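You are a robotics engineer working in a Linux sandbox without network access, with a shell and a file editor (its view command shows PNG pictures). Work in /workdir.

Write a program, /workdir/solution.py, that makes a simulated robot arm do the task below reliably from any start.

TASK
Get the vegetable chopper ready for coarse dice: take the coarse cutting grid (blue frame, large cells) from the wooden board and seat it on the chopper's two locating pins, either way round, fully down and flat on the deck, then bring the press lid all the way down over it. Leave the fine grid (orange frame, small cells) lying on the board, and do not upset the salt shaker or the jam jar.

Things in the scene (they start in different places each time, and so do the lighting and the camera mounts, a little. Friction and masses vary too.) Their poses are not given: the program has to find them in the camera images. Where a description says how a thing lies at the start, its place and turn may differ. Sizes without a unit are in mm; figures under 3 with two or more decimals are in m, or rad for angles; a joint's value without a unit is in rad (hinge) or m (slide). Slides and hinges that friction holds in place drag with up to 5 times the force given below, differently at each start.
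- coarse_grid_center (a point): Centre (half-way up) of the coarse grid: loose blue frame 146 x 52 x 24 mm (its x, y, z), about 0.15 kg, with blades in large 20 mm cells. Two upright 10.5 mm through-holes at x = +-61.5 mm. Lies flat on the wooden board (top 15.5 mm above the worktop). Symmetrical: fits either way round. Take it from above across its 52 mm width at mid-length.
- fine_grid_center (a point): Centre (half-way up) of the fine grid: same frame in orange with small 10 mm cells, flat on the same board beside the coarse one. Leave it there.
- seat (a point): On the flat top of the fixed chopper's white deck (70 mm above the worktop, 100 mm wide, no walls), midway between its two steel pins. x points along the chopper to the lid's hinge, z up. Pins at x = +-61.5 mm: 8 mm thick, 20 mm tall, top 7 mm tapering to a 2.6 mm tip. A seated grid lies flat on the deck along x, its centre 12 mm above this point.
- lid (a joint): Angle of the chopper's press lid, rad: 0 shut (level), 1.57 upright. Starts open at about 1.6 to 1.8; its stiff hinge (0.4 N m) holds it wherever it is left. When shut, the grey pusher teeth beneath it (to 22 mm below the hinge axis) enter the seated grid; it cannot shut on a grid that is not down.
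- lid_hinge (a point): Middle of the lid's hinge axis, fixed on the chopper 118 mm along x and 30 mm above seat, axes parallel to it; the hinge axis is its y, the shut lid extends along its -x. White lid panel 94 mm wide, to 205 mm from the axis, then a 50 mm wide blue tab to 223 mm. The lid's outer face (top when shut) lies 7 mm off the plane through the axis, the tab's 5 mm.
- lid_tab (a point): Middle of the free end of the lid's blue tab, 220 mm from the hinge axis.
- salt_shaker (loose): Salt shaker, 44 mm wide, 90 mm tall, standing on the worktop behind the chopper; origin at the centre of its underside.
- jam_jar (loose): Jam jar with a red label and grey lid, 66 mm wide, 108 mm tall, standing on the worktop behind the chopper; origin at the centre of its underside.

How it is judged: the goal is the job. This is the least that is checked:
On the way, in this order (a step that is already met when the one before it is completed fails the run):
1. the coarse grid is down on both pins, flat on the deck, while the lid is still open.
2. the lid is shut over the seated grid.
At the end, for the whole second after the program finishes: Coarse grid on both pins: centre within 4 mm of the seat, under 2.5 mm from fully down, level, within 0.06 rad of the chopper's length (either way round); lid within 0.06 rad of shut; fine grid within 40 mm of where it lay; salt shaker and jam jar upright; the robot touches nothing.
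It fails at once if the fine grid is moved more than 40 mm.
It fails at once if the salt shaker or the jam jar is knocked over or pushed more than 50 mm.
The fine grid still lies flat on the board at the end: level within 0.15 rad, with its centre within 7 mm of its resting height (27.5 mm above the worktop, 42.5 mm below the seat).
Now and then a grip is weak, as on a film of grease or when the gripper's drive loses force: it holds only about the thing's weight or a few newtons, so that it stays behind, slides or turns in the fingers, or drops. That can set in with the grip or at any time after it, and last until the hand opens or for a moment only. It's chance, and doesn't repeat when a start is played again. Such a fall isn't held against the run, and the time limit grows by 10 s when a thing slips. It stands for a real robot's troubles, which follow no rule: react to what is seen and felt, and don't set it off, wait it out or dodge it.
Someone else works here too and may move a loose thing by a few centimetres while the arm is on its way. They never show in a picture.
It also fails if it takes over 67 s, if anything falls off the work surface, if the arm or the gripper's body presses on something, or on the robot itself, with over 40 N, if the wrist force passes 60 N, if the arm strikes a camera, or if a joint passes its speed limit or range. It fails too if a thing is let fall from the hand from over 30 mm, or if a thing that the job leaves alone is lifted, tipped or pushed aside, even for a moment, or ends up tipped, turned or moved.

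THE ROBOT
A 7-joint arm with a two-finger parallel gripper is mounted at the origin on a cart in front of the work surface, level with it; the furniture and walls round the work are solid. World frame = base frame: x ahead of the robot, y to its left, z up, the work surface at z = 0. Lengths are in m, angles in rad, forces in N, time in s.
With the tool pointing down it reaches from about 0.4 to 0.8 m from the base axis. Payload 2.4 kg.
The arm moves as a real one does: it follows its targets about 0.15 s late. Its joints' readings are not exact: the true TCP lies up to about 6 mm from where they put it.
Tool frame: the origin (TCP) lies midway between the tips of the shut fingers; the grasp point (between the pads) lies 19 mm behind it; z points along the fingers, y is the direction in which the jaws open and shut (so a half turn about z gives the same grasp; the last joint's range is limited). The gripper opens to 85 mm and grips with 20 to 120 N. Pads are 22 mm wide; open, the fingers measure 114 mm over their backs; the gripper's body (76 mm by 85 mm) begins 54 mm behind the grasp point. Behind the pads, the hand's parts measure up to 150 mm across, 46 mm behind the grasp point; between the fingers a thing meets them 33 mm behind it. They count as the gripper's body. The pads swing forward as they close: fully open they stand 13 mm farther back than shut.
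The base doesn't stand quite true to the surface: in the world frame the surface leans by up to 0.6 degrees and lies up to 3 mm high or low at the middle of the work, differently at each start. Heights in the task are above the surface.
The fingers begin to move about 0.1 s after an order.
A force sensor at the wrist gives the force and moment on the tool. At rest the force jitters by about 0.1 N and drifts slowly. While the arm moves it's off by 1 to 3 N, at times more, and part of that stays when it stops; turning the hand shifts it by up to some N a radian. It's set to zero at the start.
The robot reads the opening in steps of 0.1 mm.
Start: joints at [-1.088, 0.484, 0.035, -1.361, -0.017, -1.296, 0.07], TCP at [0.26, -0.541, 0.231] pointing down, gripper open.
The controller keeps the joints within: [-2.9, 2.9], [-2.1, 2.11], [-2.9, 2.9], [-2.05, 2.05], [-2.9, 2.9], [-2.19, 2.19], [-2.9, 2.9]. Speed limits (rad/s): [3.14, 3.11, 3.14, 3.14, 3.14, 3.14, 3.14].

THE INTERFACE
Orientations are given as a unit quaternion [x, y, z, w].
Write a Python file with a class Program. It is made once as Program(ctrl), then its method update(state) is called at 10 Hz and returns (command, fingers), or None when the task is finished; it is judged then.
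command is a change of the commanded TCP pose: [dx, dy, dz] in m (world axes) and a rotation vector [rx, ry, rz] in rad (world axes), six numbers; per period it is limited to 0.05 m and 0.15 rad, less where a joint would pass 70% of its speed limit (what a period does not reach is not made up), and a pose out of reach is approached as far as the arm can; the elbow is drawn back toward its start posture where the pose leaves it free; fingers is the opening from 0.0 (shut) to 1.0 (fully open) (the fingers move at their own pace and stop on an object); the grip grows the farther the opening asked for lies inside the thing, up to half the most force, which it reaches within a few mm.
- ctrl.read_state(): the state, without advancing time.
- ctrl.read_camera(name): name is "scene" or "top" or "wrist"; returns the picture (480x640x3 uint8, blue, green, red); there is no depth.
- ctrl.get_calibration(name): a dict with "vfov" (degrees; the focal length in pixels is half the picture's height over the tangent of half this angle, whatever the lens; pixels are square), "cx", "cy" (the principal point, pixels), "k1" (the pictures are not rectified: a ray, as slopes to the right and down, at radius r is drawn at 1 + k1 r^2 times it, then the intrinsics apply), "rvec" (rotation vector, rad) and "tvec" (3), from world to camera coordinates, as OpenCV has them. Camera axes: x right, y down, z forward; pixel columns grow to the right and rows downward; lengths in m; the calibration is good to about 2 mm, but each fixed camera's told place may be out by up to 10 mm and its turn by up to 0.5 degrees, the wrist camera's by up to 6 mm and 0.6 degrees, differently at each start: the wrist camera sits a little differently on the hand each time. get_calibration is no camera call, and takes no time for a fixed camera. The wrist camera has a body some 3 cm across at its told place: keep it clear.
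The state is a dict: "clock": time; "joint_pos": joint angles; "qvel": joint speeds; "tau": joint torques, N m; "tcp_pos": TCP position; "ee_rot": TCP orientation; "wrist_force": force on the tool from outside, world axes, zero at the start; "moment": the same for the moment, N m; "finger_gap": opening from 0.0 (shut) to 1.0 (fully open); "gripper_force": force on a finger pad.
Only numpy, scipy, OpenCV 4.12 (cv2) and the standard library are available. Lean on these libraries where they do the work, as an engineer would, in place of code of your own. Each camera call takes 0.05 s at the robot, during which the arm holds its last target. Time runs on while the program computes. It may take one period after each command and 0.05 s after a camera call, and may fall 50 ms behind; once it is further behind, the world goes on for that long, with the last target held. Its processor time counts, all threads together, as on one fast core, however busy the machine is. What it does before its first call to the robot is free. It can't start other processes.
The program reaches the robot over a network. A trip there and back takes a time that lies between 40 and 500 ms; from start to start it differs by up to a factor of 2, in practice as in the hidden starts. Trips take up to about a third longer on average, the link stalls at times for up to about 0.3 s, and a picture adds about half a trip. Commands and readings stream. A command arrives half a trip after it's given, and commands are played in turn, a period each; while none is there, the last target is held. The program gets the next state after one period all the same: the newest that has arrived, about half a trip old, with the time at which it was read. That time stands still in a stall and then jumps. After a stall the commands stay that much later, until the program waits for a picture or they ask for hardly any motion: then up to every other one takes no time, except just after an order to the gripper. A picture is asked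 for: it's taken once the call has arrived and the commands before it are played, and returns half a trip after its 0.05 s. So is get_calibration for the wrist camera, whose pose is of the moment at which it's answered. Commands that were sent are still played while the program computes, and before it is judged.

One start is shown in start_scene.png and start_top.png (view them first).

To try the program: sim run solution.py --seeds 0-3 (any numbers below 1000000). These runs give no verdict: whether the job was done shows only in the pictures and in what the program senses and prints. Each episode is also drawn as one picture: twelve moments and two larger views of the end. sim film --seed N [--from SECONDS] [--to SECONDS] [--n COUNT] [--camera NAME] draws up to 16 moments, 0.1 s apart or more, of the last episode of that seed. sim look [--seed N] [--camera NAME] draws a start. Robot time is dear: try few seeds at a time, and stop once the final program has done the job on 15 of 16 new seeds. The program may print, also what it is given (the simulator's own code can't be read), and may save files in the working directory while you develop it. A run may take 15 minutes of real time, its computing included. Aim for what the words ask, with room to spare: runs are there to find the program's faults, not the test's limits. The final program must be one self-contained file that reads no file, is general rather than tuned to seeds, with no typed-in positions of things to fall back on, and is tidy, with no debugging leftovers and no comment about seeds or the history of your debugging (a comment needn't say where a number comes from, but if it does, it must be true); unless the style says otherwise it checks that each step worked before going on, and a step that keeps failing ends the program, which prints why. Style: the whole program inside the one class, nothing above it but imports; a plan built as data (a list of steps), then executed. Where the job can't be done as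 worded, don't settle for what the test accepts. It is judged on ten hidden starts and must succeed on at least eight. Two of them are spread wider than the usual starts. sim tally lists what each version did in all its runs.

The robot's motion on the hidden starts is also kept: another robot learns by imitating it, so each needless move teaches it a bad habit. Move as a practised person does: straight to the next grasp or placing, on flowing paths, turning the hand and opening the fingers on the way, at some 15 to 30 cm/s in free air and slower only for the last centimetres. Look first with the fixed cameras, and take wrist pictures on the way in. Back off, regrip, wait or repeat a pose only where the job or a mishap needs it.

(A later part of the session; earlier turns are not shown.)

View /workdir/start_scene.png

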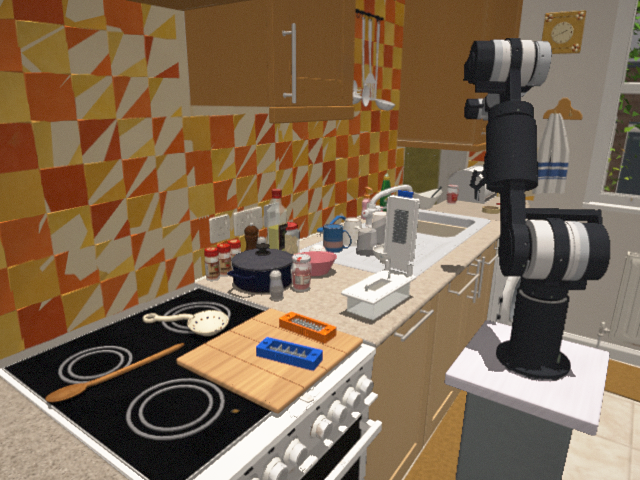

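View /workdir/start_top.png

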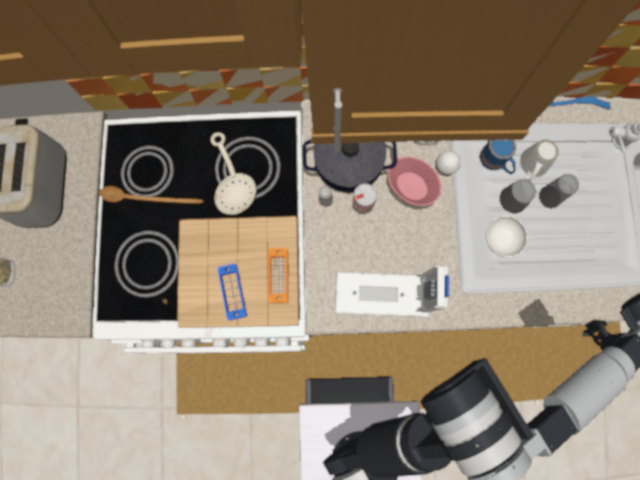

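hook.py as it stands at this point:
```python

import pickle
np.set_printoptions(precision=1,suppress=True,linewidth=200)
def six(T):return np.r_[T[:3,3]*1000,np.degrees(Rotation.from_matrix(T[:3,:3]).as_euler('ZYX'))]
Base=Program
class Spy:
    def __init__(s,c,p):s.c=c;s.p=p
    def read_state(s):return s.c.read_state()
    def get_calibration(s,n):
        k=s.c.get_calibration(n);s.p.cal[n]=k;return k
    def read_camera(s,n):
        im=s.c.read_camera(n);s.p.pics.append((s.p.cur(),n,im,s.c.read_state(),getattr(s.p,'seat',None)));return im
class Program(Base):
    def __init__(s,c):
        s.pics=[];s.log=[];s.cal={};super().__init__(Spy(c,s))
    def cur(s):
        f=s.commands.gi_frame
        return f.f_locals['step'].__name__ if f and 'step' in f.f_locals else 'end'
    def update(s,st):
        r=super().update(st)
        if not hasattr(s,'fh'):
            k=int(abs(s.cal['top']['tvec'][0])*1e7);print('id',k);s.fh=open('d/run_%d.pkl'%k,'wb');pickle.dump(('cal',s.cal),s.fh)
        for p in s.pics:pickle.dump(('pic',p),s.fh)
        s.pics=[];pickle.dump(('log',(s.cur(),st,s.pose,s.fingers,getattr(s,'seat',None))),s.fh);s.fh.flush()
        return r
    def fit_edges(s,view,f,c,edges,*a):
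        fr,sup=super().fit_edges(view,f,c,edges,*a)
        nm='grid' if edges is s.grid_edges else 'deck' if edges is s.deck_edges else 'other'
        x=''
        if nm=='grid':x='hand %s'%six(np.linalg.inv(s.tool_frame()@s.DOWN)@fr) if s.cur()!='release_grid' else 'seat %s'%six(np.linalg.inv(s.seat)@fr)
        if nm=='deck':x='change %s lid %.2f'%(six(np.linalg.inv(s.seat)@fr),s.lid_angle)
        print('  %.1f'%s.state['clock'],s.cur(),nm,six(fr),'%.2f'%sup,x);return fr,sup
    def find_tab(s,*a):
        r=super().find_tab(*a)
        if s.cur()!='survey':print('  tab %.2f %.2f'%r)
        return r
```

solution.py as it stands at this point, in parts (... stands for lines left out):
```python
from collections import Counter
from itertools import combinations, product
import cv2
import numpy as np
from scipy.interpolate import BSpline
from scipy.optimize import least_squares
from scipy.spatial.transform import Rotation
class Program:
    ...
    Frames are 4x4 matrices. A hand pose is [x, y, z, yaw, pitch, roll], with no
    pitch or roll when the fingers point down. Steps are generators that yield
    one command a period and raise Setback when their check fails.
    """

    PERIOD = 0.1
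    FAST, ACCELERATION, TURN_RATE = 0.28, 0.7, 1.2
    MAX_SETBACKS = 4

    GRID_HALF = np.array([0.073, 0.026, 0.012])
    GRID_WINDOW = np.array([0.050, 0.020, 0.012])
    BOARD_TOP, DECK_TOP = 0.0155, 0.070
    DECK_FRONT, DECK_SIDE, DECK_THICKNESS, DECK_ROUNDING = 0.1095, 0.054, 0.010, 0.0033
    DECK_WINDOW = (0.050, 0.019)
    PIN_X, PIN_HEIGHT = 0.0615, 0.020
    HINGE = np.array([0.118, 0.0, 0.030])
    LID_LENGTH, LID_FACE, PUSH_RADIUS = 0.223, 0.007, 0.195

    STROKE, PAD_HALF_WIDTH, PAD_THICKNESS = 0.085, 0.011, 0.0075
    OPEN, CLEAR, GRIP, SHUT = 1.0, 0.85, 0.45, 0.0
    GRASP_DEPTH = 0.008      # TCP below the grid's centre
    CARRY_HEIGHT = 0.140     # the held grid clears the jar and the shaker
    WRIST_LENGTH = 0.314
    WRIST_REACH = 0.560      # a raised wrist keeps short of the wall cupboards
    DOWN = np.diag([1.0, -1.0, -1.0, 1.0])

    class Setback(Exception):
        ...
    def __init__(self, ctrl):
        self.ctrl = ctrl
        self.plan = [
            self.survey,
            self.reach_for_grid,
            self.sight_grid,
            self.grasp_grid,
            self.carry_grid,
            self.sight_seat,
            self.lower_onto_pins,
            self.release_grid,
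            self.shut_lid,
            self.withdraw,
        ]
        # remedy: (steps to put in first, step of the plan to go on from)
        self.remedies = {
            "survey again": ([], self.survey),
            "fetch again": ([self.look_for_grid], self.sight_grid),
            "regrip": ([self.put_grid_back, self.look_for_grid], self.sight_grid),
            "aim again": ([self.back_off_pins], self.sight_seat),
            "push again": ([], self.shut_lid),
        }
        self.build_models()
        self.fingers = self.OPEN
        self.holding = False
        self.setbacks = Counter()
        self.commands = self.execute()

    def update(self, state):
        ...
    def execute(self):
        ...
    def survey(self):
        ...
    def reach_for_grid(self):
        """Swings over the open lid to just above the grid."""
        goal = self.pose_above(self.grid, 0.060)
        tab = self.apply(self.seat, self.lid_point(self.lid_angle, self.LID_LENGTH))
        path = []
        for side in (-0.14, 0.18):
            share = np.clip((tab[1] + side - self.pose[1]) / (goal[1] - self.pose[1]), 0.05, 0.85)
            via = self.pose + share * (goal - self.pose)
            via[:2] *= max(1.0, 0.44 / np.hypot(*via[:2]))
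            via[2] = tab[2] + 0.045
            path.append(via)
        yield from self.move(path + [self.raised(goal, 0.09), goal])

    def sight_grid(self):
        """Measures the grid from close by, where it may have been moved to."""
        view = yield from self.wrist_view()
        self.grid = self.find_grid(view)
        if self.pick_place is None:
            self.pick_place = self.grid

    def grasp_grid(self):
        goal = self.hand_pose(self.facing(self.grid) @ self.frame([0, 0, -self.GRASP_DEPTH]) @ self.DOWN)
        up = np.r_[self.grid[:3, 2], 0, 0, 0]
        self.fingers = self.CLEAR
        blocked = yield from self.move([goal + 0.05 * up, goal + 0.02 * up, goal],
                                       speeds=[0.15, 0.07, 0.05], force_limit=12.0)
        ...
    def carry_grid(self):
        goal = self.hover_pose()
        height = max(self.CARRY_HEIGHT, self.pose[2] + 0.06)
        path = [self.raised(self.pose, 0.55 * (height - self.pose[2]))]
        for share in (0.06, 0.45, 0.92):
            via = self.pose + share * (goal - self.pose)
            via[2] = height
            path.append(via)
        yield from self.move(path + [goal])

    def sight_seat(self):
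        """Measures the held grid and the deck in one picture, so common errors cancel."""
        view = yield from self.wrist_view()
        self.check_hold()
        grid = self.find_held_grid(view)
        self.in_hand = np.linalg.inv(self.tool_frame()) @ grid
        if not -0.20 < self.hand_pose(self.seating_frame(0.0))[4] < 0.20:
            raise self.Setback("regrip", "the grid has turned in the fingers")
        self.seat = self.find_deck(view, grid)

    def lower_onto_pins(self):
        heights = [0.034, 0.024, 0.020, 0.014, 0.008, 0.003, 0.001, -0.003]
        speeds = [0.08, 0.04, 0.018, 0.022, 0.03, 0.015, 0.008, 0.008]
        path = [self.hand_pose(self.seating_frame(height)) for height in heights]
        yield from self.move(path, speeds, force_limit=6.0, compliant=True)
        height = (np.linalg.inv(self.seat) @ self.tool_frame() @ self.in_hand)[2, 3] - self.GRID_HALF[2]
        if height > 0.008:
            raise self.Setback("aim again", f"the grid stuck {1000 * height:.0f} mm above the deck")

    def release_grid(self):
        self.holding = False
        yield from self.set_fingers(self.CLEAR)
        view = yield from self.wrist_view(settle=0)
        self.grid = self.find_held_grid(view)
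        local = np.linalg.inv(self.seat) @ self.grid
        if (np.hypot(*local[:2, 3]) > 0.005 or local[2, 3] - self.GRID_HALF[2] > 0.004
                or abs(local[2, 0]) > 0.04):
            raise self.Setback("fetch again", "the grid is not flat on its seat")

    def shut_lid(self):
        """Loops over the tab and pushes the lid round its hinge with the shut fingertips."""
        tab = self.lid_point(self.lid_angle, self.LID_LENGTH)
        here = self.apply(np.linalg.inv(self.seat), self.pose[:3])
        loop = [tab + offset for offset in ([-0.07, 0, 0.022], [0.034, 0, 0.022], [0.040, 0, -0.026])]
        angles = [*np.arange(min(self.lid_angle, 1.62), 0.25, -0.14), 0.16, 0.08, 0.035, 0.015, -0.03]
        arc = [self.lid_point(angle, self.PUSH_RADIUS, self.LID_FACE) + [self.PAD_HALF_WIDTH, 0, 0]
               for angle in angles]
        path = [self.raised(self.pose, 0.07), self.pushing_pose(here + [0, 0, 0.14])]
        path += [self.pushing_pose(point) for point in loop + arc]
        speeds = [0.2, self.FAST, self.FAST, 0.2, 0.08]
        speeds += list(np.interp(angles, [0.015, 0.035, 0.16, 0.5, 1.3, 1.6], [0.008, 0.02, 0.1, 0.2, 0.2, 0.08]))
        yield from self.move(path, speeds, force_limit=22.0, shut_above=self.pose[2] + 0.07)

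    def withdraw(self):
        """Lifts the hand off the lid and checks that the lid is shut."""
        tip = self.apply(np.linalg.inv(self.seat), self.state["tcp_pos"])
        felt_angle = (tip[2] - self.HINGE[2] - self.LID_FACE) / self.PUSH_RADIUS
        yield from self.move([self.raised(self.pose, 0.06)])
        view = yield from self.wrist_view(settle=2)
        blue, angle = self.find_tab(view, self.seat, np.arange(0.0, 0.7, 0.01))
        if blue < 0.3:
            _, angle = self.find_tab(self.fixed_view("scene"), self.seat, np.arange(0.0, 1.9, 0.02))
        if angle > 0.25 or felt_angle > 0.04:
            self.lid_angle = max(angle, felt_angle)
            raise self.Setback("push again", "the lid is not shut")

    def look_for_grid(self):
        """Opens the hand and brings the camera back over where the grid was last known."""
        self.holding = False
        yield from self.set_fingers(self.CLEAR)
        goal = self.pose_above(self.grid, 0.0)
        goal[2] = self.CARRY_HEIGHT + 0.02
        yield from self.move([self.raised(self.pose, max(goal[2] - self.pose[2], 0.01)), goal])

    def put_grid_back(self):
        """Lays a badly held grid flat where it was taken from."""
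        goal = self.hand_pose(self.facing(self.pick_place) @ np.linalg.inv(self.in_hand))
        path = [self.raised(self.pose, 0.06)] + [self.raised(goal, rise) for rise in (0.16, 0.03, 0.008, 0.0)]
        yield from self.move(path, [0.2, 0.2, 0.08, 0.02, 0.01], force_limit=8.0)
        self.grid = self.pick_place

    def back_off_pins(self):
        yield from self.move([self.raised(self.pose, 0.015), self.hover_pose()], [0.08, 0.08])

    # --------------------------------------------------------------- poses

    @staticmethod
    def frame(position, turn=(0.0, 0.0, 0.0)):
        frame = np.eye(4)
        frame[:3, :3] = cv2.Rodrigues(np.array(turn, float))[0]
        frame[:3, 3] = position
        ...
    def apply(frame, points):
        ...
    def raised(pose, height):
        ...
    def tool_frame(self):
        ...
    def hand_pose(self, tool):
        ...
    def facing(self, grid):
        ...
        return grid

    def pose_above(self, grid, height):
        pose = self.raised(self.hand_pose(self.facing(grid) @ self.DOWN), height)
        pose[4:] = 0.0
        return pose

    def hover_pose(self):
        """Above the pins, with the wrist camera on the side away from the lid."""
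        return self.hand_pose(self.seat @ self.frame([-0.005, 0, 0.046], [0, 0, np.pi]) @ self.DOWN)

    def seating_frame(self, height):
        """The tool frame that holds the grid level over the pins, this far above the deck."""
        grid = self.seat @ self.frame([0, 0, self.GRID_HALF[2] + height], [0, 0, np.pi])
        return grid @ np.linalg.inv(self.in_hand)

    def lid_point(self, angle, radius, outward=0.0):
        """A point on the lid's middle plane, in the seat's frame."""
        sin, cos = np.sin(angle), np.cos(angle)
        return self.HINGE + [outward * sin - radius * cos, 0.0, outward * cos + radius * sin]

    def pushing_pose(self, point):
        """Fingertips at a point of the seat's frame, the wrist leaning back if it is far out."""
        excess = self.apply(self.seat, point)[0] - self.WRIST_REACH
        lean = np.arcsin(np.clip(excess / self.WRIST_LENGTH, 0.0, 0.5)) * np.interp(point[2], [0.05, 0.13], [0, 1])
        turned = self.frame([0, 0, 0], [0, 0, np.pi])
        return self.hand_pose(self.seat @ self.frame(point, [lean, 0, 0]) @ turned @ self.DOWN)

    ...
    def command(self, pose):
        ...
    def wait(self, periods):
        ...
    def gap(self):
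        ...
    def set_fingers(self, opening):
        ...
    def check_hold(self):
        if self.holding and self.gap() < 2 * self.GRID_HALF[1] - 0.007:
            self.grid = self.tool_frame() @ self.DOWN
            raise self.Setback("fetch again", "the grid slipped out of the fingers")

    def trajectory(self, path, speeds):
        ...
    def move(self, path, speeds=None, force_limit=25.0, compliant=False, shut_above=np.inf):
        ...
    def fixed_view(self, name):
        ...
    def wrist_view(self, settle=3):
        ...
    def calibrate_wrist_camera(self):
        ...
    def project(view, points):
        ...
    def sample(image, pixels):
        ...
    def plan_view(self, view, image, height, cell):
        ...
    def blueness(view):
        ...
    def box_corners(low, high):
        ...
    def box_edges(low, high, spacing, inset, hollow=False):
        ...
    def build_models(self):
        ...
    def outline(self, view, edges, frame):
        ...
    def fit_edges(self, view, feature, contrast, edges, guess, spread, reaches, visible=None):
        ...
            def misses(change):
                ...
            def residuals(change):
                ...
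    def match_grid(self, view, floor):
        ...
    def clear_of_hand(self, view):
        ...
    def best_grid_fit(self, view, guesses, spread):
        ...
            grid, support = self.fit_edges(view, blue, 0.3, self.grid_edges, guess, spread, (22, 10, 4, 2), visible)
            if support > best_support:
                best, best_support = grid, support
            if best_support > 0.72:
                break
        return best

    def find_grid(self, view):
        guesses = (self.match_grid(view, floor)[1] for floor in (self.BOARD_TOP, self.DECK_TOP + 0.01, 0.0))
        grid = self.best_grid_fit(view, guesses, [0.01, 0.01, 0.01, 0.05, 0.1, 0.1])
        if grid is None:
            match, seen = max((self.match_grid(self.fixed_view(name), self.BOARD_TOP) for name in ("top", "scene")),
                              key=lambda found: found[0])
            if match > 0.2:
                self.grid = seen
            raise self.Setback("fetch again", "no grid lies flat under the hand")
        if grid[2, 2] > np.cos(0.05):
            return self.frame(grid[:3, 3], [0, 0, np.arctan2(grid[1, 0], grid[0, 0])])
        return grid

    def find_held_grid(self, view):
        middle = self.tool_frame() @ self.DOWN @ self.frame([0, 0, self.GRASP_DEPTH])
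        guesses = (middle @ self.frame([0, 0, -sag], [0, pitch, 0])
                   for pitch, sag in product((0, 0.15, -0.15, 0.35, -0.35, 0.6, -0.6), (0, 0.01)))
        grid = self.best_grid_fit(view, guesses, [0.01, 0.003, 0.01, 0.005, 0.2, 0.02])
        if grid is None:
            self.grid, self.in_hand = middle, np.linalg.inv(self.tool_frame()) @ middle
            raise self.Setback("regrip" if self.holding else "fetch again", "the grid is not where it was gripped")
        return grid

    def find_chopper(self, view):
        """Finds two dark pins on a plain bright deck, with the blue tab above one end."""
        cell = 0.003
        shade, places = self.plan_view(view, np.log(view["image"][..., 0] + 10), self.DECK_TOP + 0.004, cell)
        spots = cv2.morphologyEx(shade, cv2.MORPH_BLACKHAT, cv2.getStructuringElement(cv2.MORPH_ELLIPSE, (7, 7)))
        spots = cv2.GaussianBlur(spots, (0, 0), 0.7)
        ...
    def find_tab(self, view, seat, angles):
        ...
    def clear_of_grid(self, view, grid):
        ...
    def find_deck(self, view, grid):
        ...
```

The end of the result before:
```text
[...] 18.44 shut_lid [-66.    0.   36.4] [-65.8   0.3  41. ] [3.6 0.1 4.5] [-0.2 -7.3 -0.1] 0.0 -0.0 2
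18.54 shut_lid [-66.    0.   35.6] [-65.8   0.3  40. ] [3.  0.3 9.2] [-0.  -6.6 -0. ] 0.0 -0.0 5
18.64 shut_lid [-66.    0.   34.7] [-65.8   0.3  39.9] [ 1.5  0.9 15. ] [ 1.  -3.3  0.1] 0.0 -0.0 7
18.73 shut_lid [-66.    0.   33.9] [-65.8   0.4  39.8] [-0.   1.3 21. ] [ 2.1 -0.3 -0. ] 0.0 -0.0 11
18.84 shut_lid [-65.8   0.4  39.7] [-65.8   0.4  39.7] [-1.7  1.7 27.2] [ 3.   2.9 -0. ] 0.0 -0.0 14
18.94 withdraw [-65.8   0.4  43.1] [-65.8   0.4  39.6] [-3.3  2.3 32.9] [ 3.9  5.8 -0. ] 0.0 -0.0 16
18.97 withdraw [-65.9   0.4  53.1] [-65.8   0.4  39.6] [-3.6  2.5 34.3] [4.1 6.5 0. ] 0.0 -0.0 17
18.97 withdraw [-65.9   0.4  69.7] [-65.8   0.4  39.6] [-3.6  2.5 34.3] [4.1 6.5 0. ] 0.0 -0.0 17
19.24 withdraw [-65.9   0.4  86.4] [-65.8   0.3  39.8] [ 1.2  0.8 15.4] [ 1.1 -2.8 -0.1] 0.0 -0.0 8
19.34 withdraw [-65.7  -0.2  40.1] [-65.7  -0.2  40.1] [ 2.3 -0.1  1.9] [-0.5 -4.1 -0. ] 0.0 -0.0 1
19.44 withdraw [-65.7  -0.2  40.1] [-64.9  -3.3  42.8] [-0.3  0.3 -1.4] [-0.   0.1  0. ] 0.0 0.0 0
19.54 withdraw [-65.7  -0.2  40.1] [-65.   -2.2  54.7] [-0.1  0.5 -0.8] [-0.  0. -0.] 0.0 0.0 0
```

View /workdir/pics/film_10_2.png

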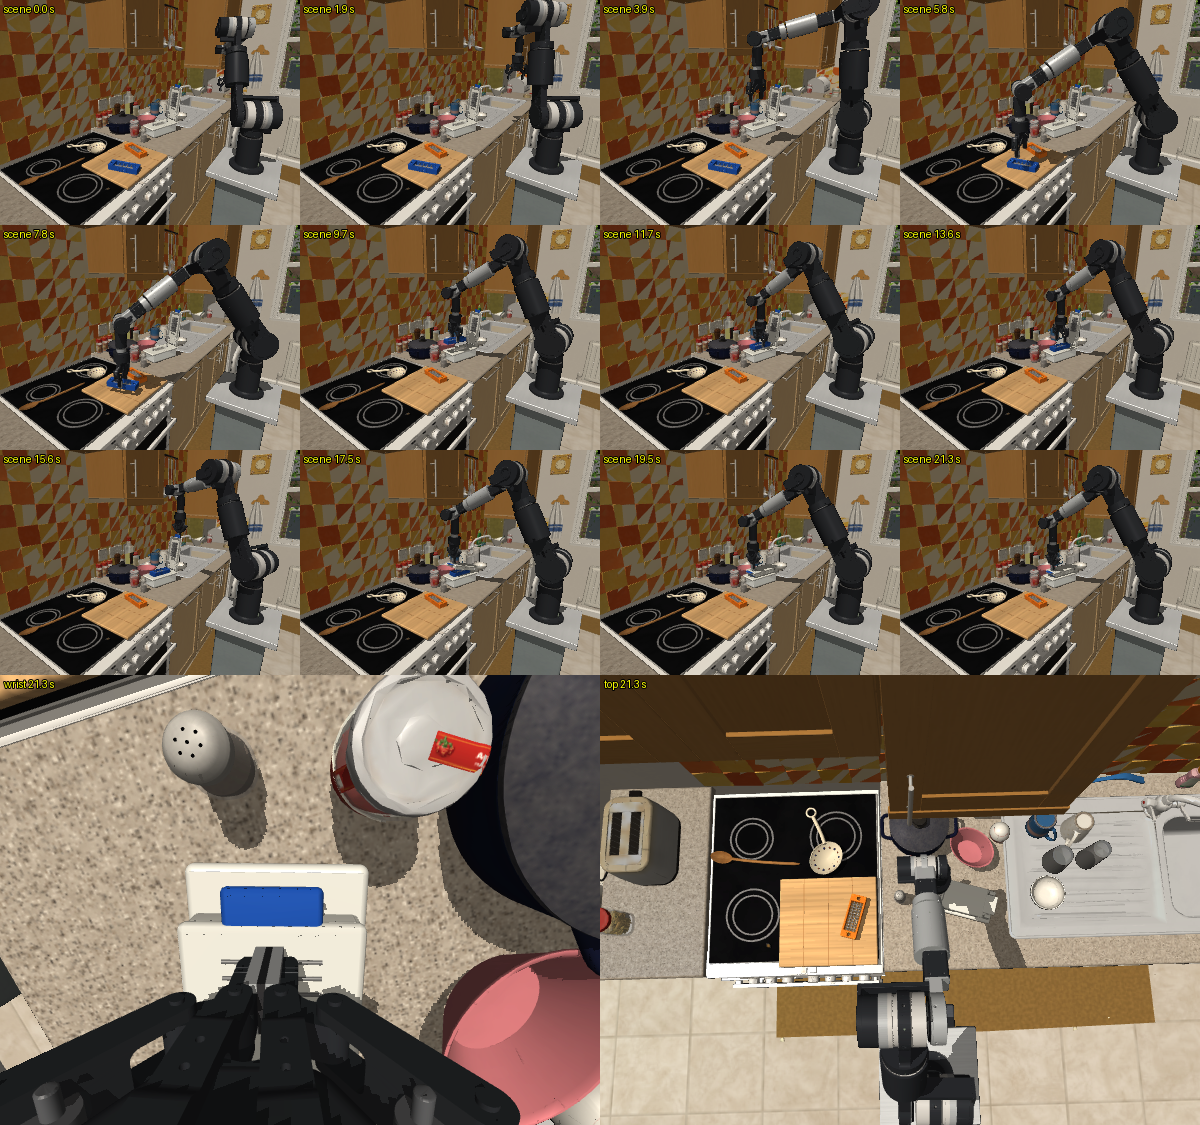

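```bash
cd /workdir; cat > ed.py <<'E'
import re
class Ed:
    def __init__(s):s.t=open('solution.py').read()
    def sub(s,a,b):
        assert s.t.count(a)==1,(s.t.count(a),a);s.t=s.t.replace(a,b)
    def fn(s,name,body):
        m=re.search(r'    def %s\(.*?(?=\n\n    (def |@|# -)|\n\Z)'%name,s.t,re.S);s.t=s.t[:m.start()]+body.strip('\n')+s.t[m.end():]
    def save(s):open('solution.py','w').write(s.t)
E
cat > e1.py <<'E'
from ed import Ed
e=Ed()
e.sub("0.1095, 0.054, 0.010","0.1093, 0.0537, 0.010")
e.sub("1.0, 0.85, 0.45, 0.0","1.0, 0.78, 0.45, 0.0")
e.sub("    MAX_SETBACKS = 4\n","    TOUCH_FORCE, COLLISION_FORCE = 6.0, 25.0\n    MAX_SETBACKS = 4\n")
e.sub("            self.grasp_grid,\n","            self.descend_to_grid,\n            self.close_on_grid,\n")
e.sub('''            "regrip":''','''            "close again": ([self.let_go], self.close_on_grid),
            "regrip":''')
e.sub('([self.look_for_grid], self','([self.let_go, self.look_for_grid], self')
e.sub('[self.put_grid_back, self.look','[self.put_grid_back, self.let_go, self.look')
e.sub("            self.release_grid,\n","            self.let_go,\n            self.check_seated,\n")
e.sub("self.pose_above(self.grid, 0.060)","self.viewing_pose(self.grid)")
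e.fn("grasp_grid",'''
    def descend_to_grid(self):
        self.in_hand = self.DOWN @ self.frame([0, 0, self.GRASP_DEPTH])
        goal = self.holding_pose(self.facing(self.grid))
        up = np.r_[self.grid[:3, 2], 0, 0, 0]
        self.fingers = self.CLEAR
        if (yield from self.move([goal + 0.05 * up, goal + 0.02 * up, goal], [0.15, 0.06, 0.05], feel_below=np.inf)):
            raise self.Setback("fetch again", "the hand met something on its way down")

    def close_on_grid(self):
        yield from self.set_fingers(self.GRIP)
        if abs(self.gap() - 2 * self.GRID_HALF[1]) > 0.005:
            raise self.Setback("fetch again", "the fingers did not close on the grid's width")
        self.holding = True
''')
e.fn("sight_seat",'''
    def sight_seat(self):
        """Measures the held grid and the deck in one picture, so common errors cancel."""
        view = yield from self.wrist_view()
        self.check_hold()
        grid = self.find_held_grid(view)
        self.in_hand = np.linalg.inv(self.tool_frame()) @ grid
        pitch = self.seating_pose(0.0)[4]
        if not -0.15 < pitch < 0.45:  # the hand has little room to lean towards the lid
            raise self.Setback("regrip", "the grid has turned far in the fingers")
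        if abs(pitch - self.pose[4]) > 0.08:
            raise self.Setback("aim again", "the grid has turned in the fingers")
        self.seat = self.find_deck(view, grid)
''')
e.fn("lower_onto_pins",'''
    def lower_onto_pins(self):
        """Goes slowly over the pins' tips and again before the grid touches the deck."""
        heights = [0.034, 0.024, 0.020, 0.014, 0.008, 0.003, 0.001, -0.002]
        speeds = [0.08, 0.04, 0.018, 0.022, 0.03, 0.015, 0.008, 0.008]
        path = [self.seating_pose(height) for height in heights]
        touched = yield from self.move(path, speeds, feel_below=np.inf, compliant=True)
        height = self.pose[2] - self.seating_pose(0.0)[2]
        if touched and height > 0.008:
            raise self.Setback("aim again", f"the grid stuck {1000 * height:.0f} mm above the deck")
''')
e.fn("release_grid",'''
    def let_go(self):
        self.holding = False
        yield from self.set_fingers(self.CLEAR)

    def check_seated(self):
        view = yield from self.wrist_view(settle=0)
        self.grid = self.find_held_grid(view)
        local = np.linalg.inv(self.seat) @ self.grid
        if (np.hypot(*local[:2, 3]) > 0.005 or local[2, 3] - self.GRID_HALF[2] > 0.003
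                or abs(local[2, 0]) > 0.04 or abs(local[1, 0]) > 0.05):
            raise self.Setback("fetch again", "the grid is not flat on its seat")
''')
e.fn("shut_lid",'''
    def shut_lid(self):
        """Loops over the tab and pushes the lid round its hinge with the shut fingertips."""
        tab = self.lid_point(self.lid_angle, self.LID_LENGTH)
        here = self.apply(np.linalg.inv(self.seat), self.pose[:3])
        if self.lid_angle > 1.2:
            way_in = [[here[0], 0, height] for height in (0.07, 0.14) if height > here[2]]
            way_in += [tab + offset for offset in ([-0.07, 0, 0.022], [0.034, 0, 0.022], [0.040, 0, -0.026])]
        else:
            start = self.push_point(self.lid_angle)
            way_in = [[here[0], 0, max(here[2], tab[2] + 0.04)], start + [0, 0, 0.05], start + [0, 0, 0.02]]
        angles = [angle for angle in (*np.arange(1.62, 0.25, -0.14), 0.16, 0.08) if angle < self.lid_angle]
        angles += [0.04, 0.018, -0.01]
        speeds = [self.FAST] * (len(way_in) - 2) + [0.2, 0.09]
        speeds += list(np.interp(angles, [0.018, 0.04, 0.16, 0.5, 1.3, 1.6], [0.008, 0.02, 0.1, 0.2, 0.2, 0.09]))
        path = [self.pushing_pose(point) for point in way_in + [self.push_point(angle) for angle in angles]]
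        nearly_shut = self.pushing_pose(self.push_point(0.07))[2]
        if not (yield from self.move(path, speeds, feel_below=nearly_shut, shut_above=self.pose[2] + 0.07)):
            yield from self.wait(2)
''')
e.fn("withdraw",'''
    def withdraw(self):
        """Lifts the hand off the lid and checks, by touch and by sight, that the lid is shut."""
        tip = self.apply(np.linalg.inv(self.seat), self.state["tcp_pos"])
        felt_angle = np.arctan2(tip[2] - self.HINGE[2] - self.LID_FACE, self.HINGE[0] + self.PAD_HALF_WIDTH - tip[0])
        yield from self.move([self.raised(self.pose, 0.06)])
        view = yield from self.wrist_view(settle=2)
        blue, angle = self.find_tab(view, self.seat, np.arange(0.0, 0.7, 0.01))
        if blue < 0.3:
            _, angle = self.find_tab(self.fixed_view("scene"), self.seat, np.arange(0.0, 1.9, 0.02))
        if angle > 0.25 or felt_angle > 0.04:
            self.lid_angle = max(angle, felt_angle)
            raise self.Setback("push again", "the lid is not shut")
''')
e.fn("look_for_grid",'''
    def look_for_grid(self):
        """Brings the wrist camera back over where the grid was last known to be."""
        goal = self.viewing_pose(self.grid)
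        far = np.linalg.norm(goal[:2] - self.pose[:2]) > 0.04
        goal[2] = max(goal[2], self.pose[2], self.CARRY_HEIGHT if far else 0.0)
        yield from self.move([self.raised(self.pose, goal[2] - self.pose[2]), goal])
''')
e.fn("put_grid_back",'''
    def put_grid_back(self):
        """Lays a badly held grid flat where it was taken from."""
        goal = self.holding_pose(self.facing(self.pick_place))
        path = [self.raised(self.pose, 0.06)] + [self.raised(goal, rise) for rise in (0.16, 0.03, 0.008, 0.0)]
        yield from self.move(path, [0.2, 0.2, 0.08, 0.02, 0.01], feel_below=goal[2] + 0.05)
        self.grid = self.pick_place
''')
e.fn("back_off_pins",'''
    def back_off_pins(self):
        goal = self.hover_pose()
        yield from self.move([self.raised(self.pose, max(goal[2] - self.pose[2], 0.005)), goal], [0.1, 0.1])
''')
e.fn("pose_above",'''
    def viewing_pose(self, grid):
        """Upright above the grid, with both of its ends in the wrist picture."""
        pose = self.hand_pose(self.facing(grid) @ self.frame([-0.012, 0, 0]) @ self.DOWN)
        pose[4:] = 0.0
        return self.raised(pose, 0.06)

    def holding_pose(self, grid):
        """The hand pose that puts the held grid at this frame."""
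        return self.hand_pose(grid @ np.linalg.inv(self.in_hand))
''')
e.fn("hover_pose",'''
    def hover_pose(self):
        return self.seating_pose(0.044, short=0.004)
''')
e.fn("seating_frame",'''
    def seating_pose(self, height, short=0.0):
        """Holds the grid level this far above the deck, the wrist camera away from the lid."""
        return self.holding_pose(self.seat @ self.frame([-short, 0, self.GRID_HALF[2] + height], [0, 0, np.pi]))
''')
e.sub('''"""A point on the lid's middle plane, in the seat's frame."""''','''"""A point of the lid, in the seat's frame."""''')
e.sub('''    def pushing_pose(''','''    def push_point(self, angle):
        """Where the TCP is, in the seat's frame, when the fingertips' edge lies on the lid."""
        return self.lid_point(angle, self.PUSH_RADIUS, self.LID_FACE) + [self.PAD_HALF_WIDTH, 0, 0]

    def pushing_pose(''')
e.sub('''            self.grid = self.tool_frame() @ self.DOWN
''','''            self.grid = self.frame([*self.state["tcp_pos"][:2], self.pick_place[2, 3]], [0, 0, self.pose[3]])
''')
e.fn("move",'''
    def move(self, path, speeds=None, feel_below=-np.inf, compliant=False, shut_above=np.inf):
        """Follows a path; stops and returns True if something is in the way.

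        Below the height feel_below a light touch from underneath is enough to stop it.
        A compliant move gives way to sideways forces. Above shut_above the fingers shut.
        """
        rest = self.state["wrist_force"]
        give = np.zeros(6)
        for pose in self.trajectory(path, speeds or [self.FAST] * len(path)):
            self.check_hold()
            force = self.state["wrist_force"]
            if self.state["tcp_pos"][2] > feel_below:
                rest = force
            felt, advance = force - rest, (pose + give - self.pose)[:3]
            if felt[2] > self.TOUCH_FORCE or -force @ advance > self.COLLISION_FORCE * np.linalg.norm(advance):
                yield self.command(self.hand_pose(self.tool_frame()))
                return True
            if compliant:
                give[:2] += np.clip(3e-5 * (felt[:2] - np.clip(felt[:2], -2, 2)), -5e-4, 5e-4)
            if pose[2] > shut_above:
                self.fingers = self.SHUT
            yield self.command(pose + give)
        return False
''')
e.fn("find_grid",'''
    def find_grid(self, view):
        guesses = (self.match_grid(view, floor)[1] for floor in (self.BOARD_TOP, self.DECK_TOP + 0.01, 0.0))
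        grid = self.best_grid_fit(view, guesses, [0.01, 0.01, 0.01, 0.05, 0.1, 0.1])
        if grid is None:
            match, seen = max((self.match_grid(self.fixed_view(name), self.BOARD_TOP) for name in ("top", "scene")),
                              key=lambda found: found[0])
            if match > 0.35:
                self.grid = seen
            raise self.Setback("fetch again", "no grid lies flat under the hand")
        if grid[2, 2] > np.cos(0.07):
            level = self.frame(grid[:3, 3], [0, 0, np.arctan2(grid[1, 0], grid[0, 0])])
            refit = self.best_grid_fit(view, [level], [0.01, 0.01, 0.01, 1e-4, 1e-4, 0.1])
            return level if refit is None else refit
        return grid
''')
e.fn("find_held_grid",'''
    def find_held_grid(self, view):
        expected = self.tool_frame() @ self.in_hand
        guesses = (expected @ self.frame([0, 0, -sag], [0, pitch, 0])
                   for pitch, sag in product((0, 0.15, -0.15, 0.35, -0.35, 0.6, -0.6), (0, 0.01)))
        grid = self.best_grid_fit(view, guesses, [0.01, 0.003, 0.01, 0.005, 0.2, 0.02])
        if grid is None:
            self.grid = expected
            raise self.Setback("regrip" if self.holding else "fetch again", "the grid is not where it was gripped")
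        return grid
''')
e.save()
E
python3 e1.py && sed -i "s/'release_grid'/'check_seated'/" hook.py && cat solution.py hook.py > dev.py && sim run dev.py --seeds 3-8
```

```text
seed 3: ran (21.93 s, 0.6 s of it while the program computed)
  peaks (forces smoothed over 0.04 s; joint_speed as a share of its limit): {'wrist_N': 35.94, 'joint_speed': 0.41}; upsets: ['coarse_grid was moved 25 mm at 4.4 s']
  printed:
      0.0 survey other [-0.4  1.1 -4.2  0.1 -0.  -0. ] 0.61 
    id 810939
      5.7 sight_grid grid [494.5 459.3  20.3   1.9   0.4   0.7] 0.86 hand [  2.   28.5 -69.1   1.9   0.6   0.7]
      5.7 sight_grid grid [494.6 459.2  20.8   1.8   0.    0. ] 0.87 hand [  2.   28.5 -68.5   1.9   0.1  -0. ]
      10.8 sight_seat grid [ 514.  -121.   128.1   94.4   -0.1    0.2] 0.89 hand [ 0.8  0.   8.7  0.2 -0.1  0.2]
      10.8 sight_seat deck [ 510.2 -119.9   63.2  -87.    -0.    -0. ] 1.00 change [-5.9 -3.9 -6.8 -1.2 -0.  -0. ] lid 1.72
      13.6 check_seated grid [ 509.9 -119.8   75.6   93.1    0.5    0.2] 0.91 seat [  -0.1   -0.3   12.4 -179.9    0.5    0.2]
      tab 1.00 0.06
    The coarse grid is seated and the lid is shut.
seed 4: ran (20.32 s, 0.65 s of it while the program computed)
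  peaks (forces smoothed over 0.04 s; joint_speed as a share of its limit): {'wrist_N': 16.51, 'joint_speed': 0.28}
  printed:
      0.0 survey other [ 0.2  0.9  3.2  0.3 -0.  -0. ] 0.74 
    id 881760
      5.5 sight_grid grid [456.5 386.3  26.4  42.1   1.1  -0.2] 0.94 hand [ 12.9  -8.  -62.9   2.1   1.2  -0.1]
      5.5 sight_grid grid [456.6 386.3  27.2  42.    0.   -0. ] 0.97 hand [ 12.9  -8.1 -62.1   2.    0.2   0.1]
      10.1 sight_seat grid [ 520.6 -120.1  127.8   73.3    2.1    0.1] 0.92 hand [ 1.4 -0.   8.5  0.4  2.2  0.2]
      10.1 sight_seat deck [ 524.8 -133.5   69.8 -106.7   -0.2   -0. ] 0.98 change [ 5.9  7.9 -0.2  0.4 -0.2 -0. ] lid 1.76
      12.4 check_seated grid [ 524.4 -132.9   83.1   73.5    1.4    0.6] 0.93 seat [  -0.4   -0.5   13.3 -179.8    1.2    0.6]
      tab 1.00 0.06
    The coarse grid is seated and the lid is shut.
seed 5: ran (20.43 s, 0.61 s of it while the program computed)
  peaks (forces smoothed over 0.04 s; joint_speed as a share of its limit): {'wrist_N': 36.46, 'joint_speed': 0.2}
  printed:
      0.0 survey other [ 3.5  2.3  1.2  0.7 -0.  -0. ] 0.76 
    id 859384
      5.4 sight_grid grid [426.5 306.5  25.1 104.9   0.3   0.1] 0.98 hand [  8.1   0.6 -64.   -0.1   0.4   0.2]
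      5.4 sight_grid grid [426.5 306.5  25.3 104.9   0.    0. ] 0.98 hand [  8.2   0.6 -63.8  -0.1   0.1   0. ]
      9.6 sight_seat grid [437.6  17.4 127.6  80.8   1.2   0.1] 0.90 hand [ 0.7 -0.   8.4  0.4  1.4  0.1]
      9.6 sight_seat deck [435.1   8.8  65.8 -98.7   0.1  -0.1] 0.88 change [ 3.9 -0.7 -4.2  1.   0.1 -0.1] lid 1.80
      12.1 check_seated grid [435.1   8.8  78.7  81.4   0.8   0.4] 0.93 seat [  -0.1   -0.    12.9 -179.9    0.9    0.2]
      tab 1.00 0.08
    The coarse grid is seated and the lid is shut.
seed 6: ran (20.37 s, 0.5 s of it while the program computed)
  peaks (forces smoothed over 0.04 s; joint_speed as a share of its limit): {'wrist_N': 33.76, 'joint_speed': 0.19}
  printed:
      0.0 survey other [-1.1  2.7 -6.   0.2 -0.  -0. ] 0.61 
    id 524706
      5.4 sight_grid grid [443.9 342.5  27.5 130.5   0.4   0.8] 0.98 hand [ 11.2   0.7 -61.3   0.4   0.4   0.8]
      5.4 sight_grid grid [444.  342.6  27.7 130.4   0.    0. ] 0.96 hand [ 11.2   0.7 -61.1   0.4   0.    0. ]
      9.4 sight_seat grid [484.9  24.6 126.9 104.5   0.4   0.3] 0.87 hand [0.3 0.1 8.  0.4 0.5 0.3]
      9.4 sight_seat deck [482.1  21.   70.2 -75.5   0.   -0.1] 0.93 change [-2.  -3.5  0.2  0.5  0.  -0.1] lid 1.80
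      11.9 check_seated grid [482.3  20.9  82.2 104.5   0.3   0.7] 0.88 seat [  0.1   0.1  12.  180.    0.3   0.6]
      tab 1.00 0.07
    The coarse grid is seated and the lid is shut.
seed 7: ran (19.55 s, 0.55 s of it while the program computed)
  peaks (forces smoothed over 0.04 s; joint_speed as a share of its limit): {'wrist_N': 20.23, 'joint_speed': 0.2}
  printed:
      0.0 survey other [-1.1 -0.8 -2.9  0.1 -0.  -0. ] 0.62 
    id 573103
      4.9 sight_grid grid [536.8 242.5  26.  128.5   0.8   0.4] 0.98 hand [ 10.4   5.5 -62.7  -1.5   0.8   0.4]
      4.9 sight_grid grid [536.9 242.6  26.7 128.4   0.    0. ] 0.97 hand [ 10.4   5.5 -62.   -1.6  -0.    0. ]
      9.0 sight_seat grid [ 483.4 -120.8  126.5   84.7    0.6   -0.1] 0.92 hand [ 0.7  0.1  8.2  0.3  0.7 -0.1]
      9.0 sight_seat deck [ 476.1 -127.5   66.7  -95.6    0.     0.1] 0.99 change [ 2.6 -6.6 -3.3 -0.1  0.   0.1] lid 1.73
      11.7 check_seated grid [ 476.4 -127.7   78.6   84.3    0.3    0.2] 0.92 seat [  0.2   0.3  12.  179.9   0.3   0.3]
      tab 1.00 0.08
    The coarse grid is seated and the lid is shut.
seed 8: ran (19.98 s, 0.53 s of it while the program computed)
  peaks (forces smoothed over 0.04 s; joint_speed as a share of its limit): {'wrist_N': 32.78, 'joint_speed': 0.46}; upsets: ['coarse_grid was moved 16 mm at 4.2 s']
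  printed:
      0.0 survey other [-2.2 -1.1 -2.8  0.5 -0.  -0. ] 0.75 
    id 788574
      5.0 sight_grid grid [558.8 234.4  23.   31.2   0.7   0.5] 0.96 hand [ 27.4   7.  -65.8   1.2   0.8   0.6]
      5.0 sight_grid grid [558.8 234.2  23.4  31.1   0.    0. ] 0.96 hand [ 27.3   6.9 -65.4   1.1   0.1   0. ]
      9.4 sight_seat grid [ 414.7 -107.6  127.2  102.9    0.8   -0.2] 0.92 hand [ 0.7  0.2  7.7  0.2  0.9 -0.1]
      9.4 sight_seat deck [ 411.7 -112.2   67.4  -78.6    0.    -0.1] 0.96 change [-0.7 -3.7 -2.6 -1.3  0.  -0.1] lid 1.65
      12.2 check_seated grid [ 411.3 -110.5   79.8  101.5    0.6    0.4] 0.93 seat [  -1.7   -0.1   12.4 -179.9    0.6    0.2]
      tab 1.00 0.04
    The coarse grid is seated and the lid is shut.
seed 3 drawn, picture: /workdir/pics/film_16_3.png
seed 4 drawn, picture: /workdir/pics/film_16_4.png
seed 5 drawn, picture: /workdir/pics/film_16_5.png
seed 6 drawn, picture: /workdir/pics/film_16_6.png
seed 7 drawn, picture: /workdir/pics/film_16_7.png
seed 8 drawn, picture: /workdir/pics/film_16_8.png
6 run
```

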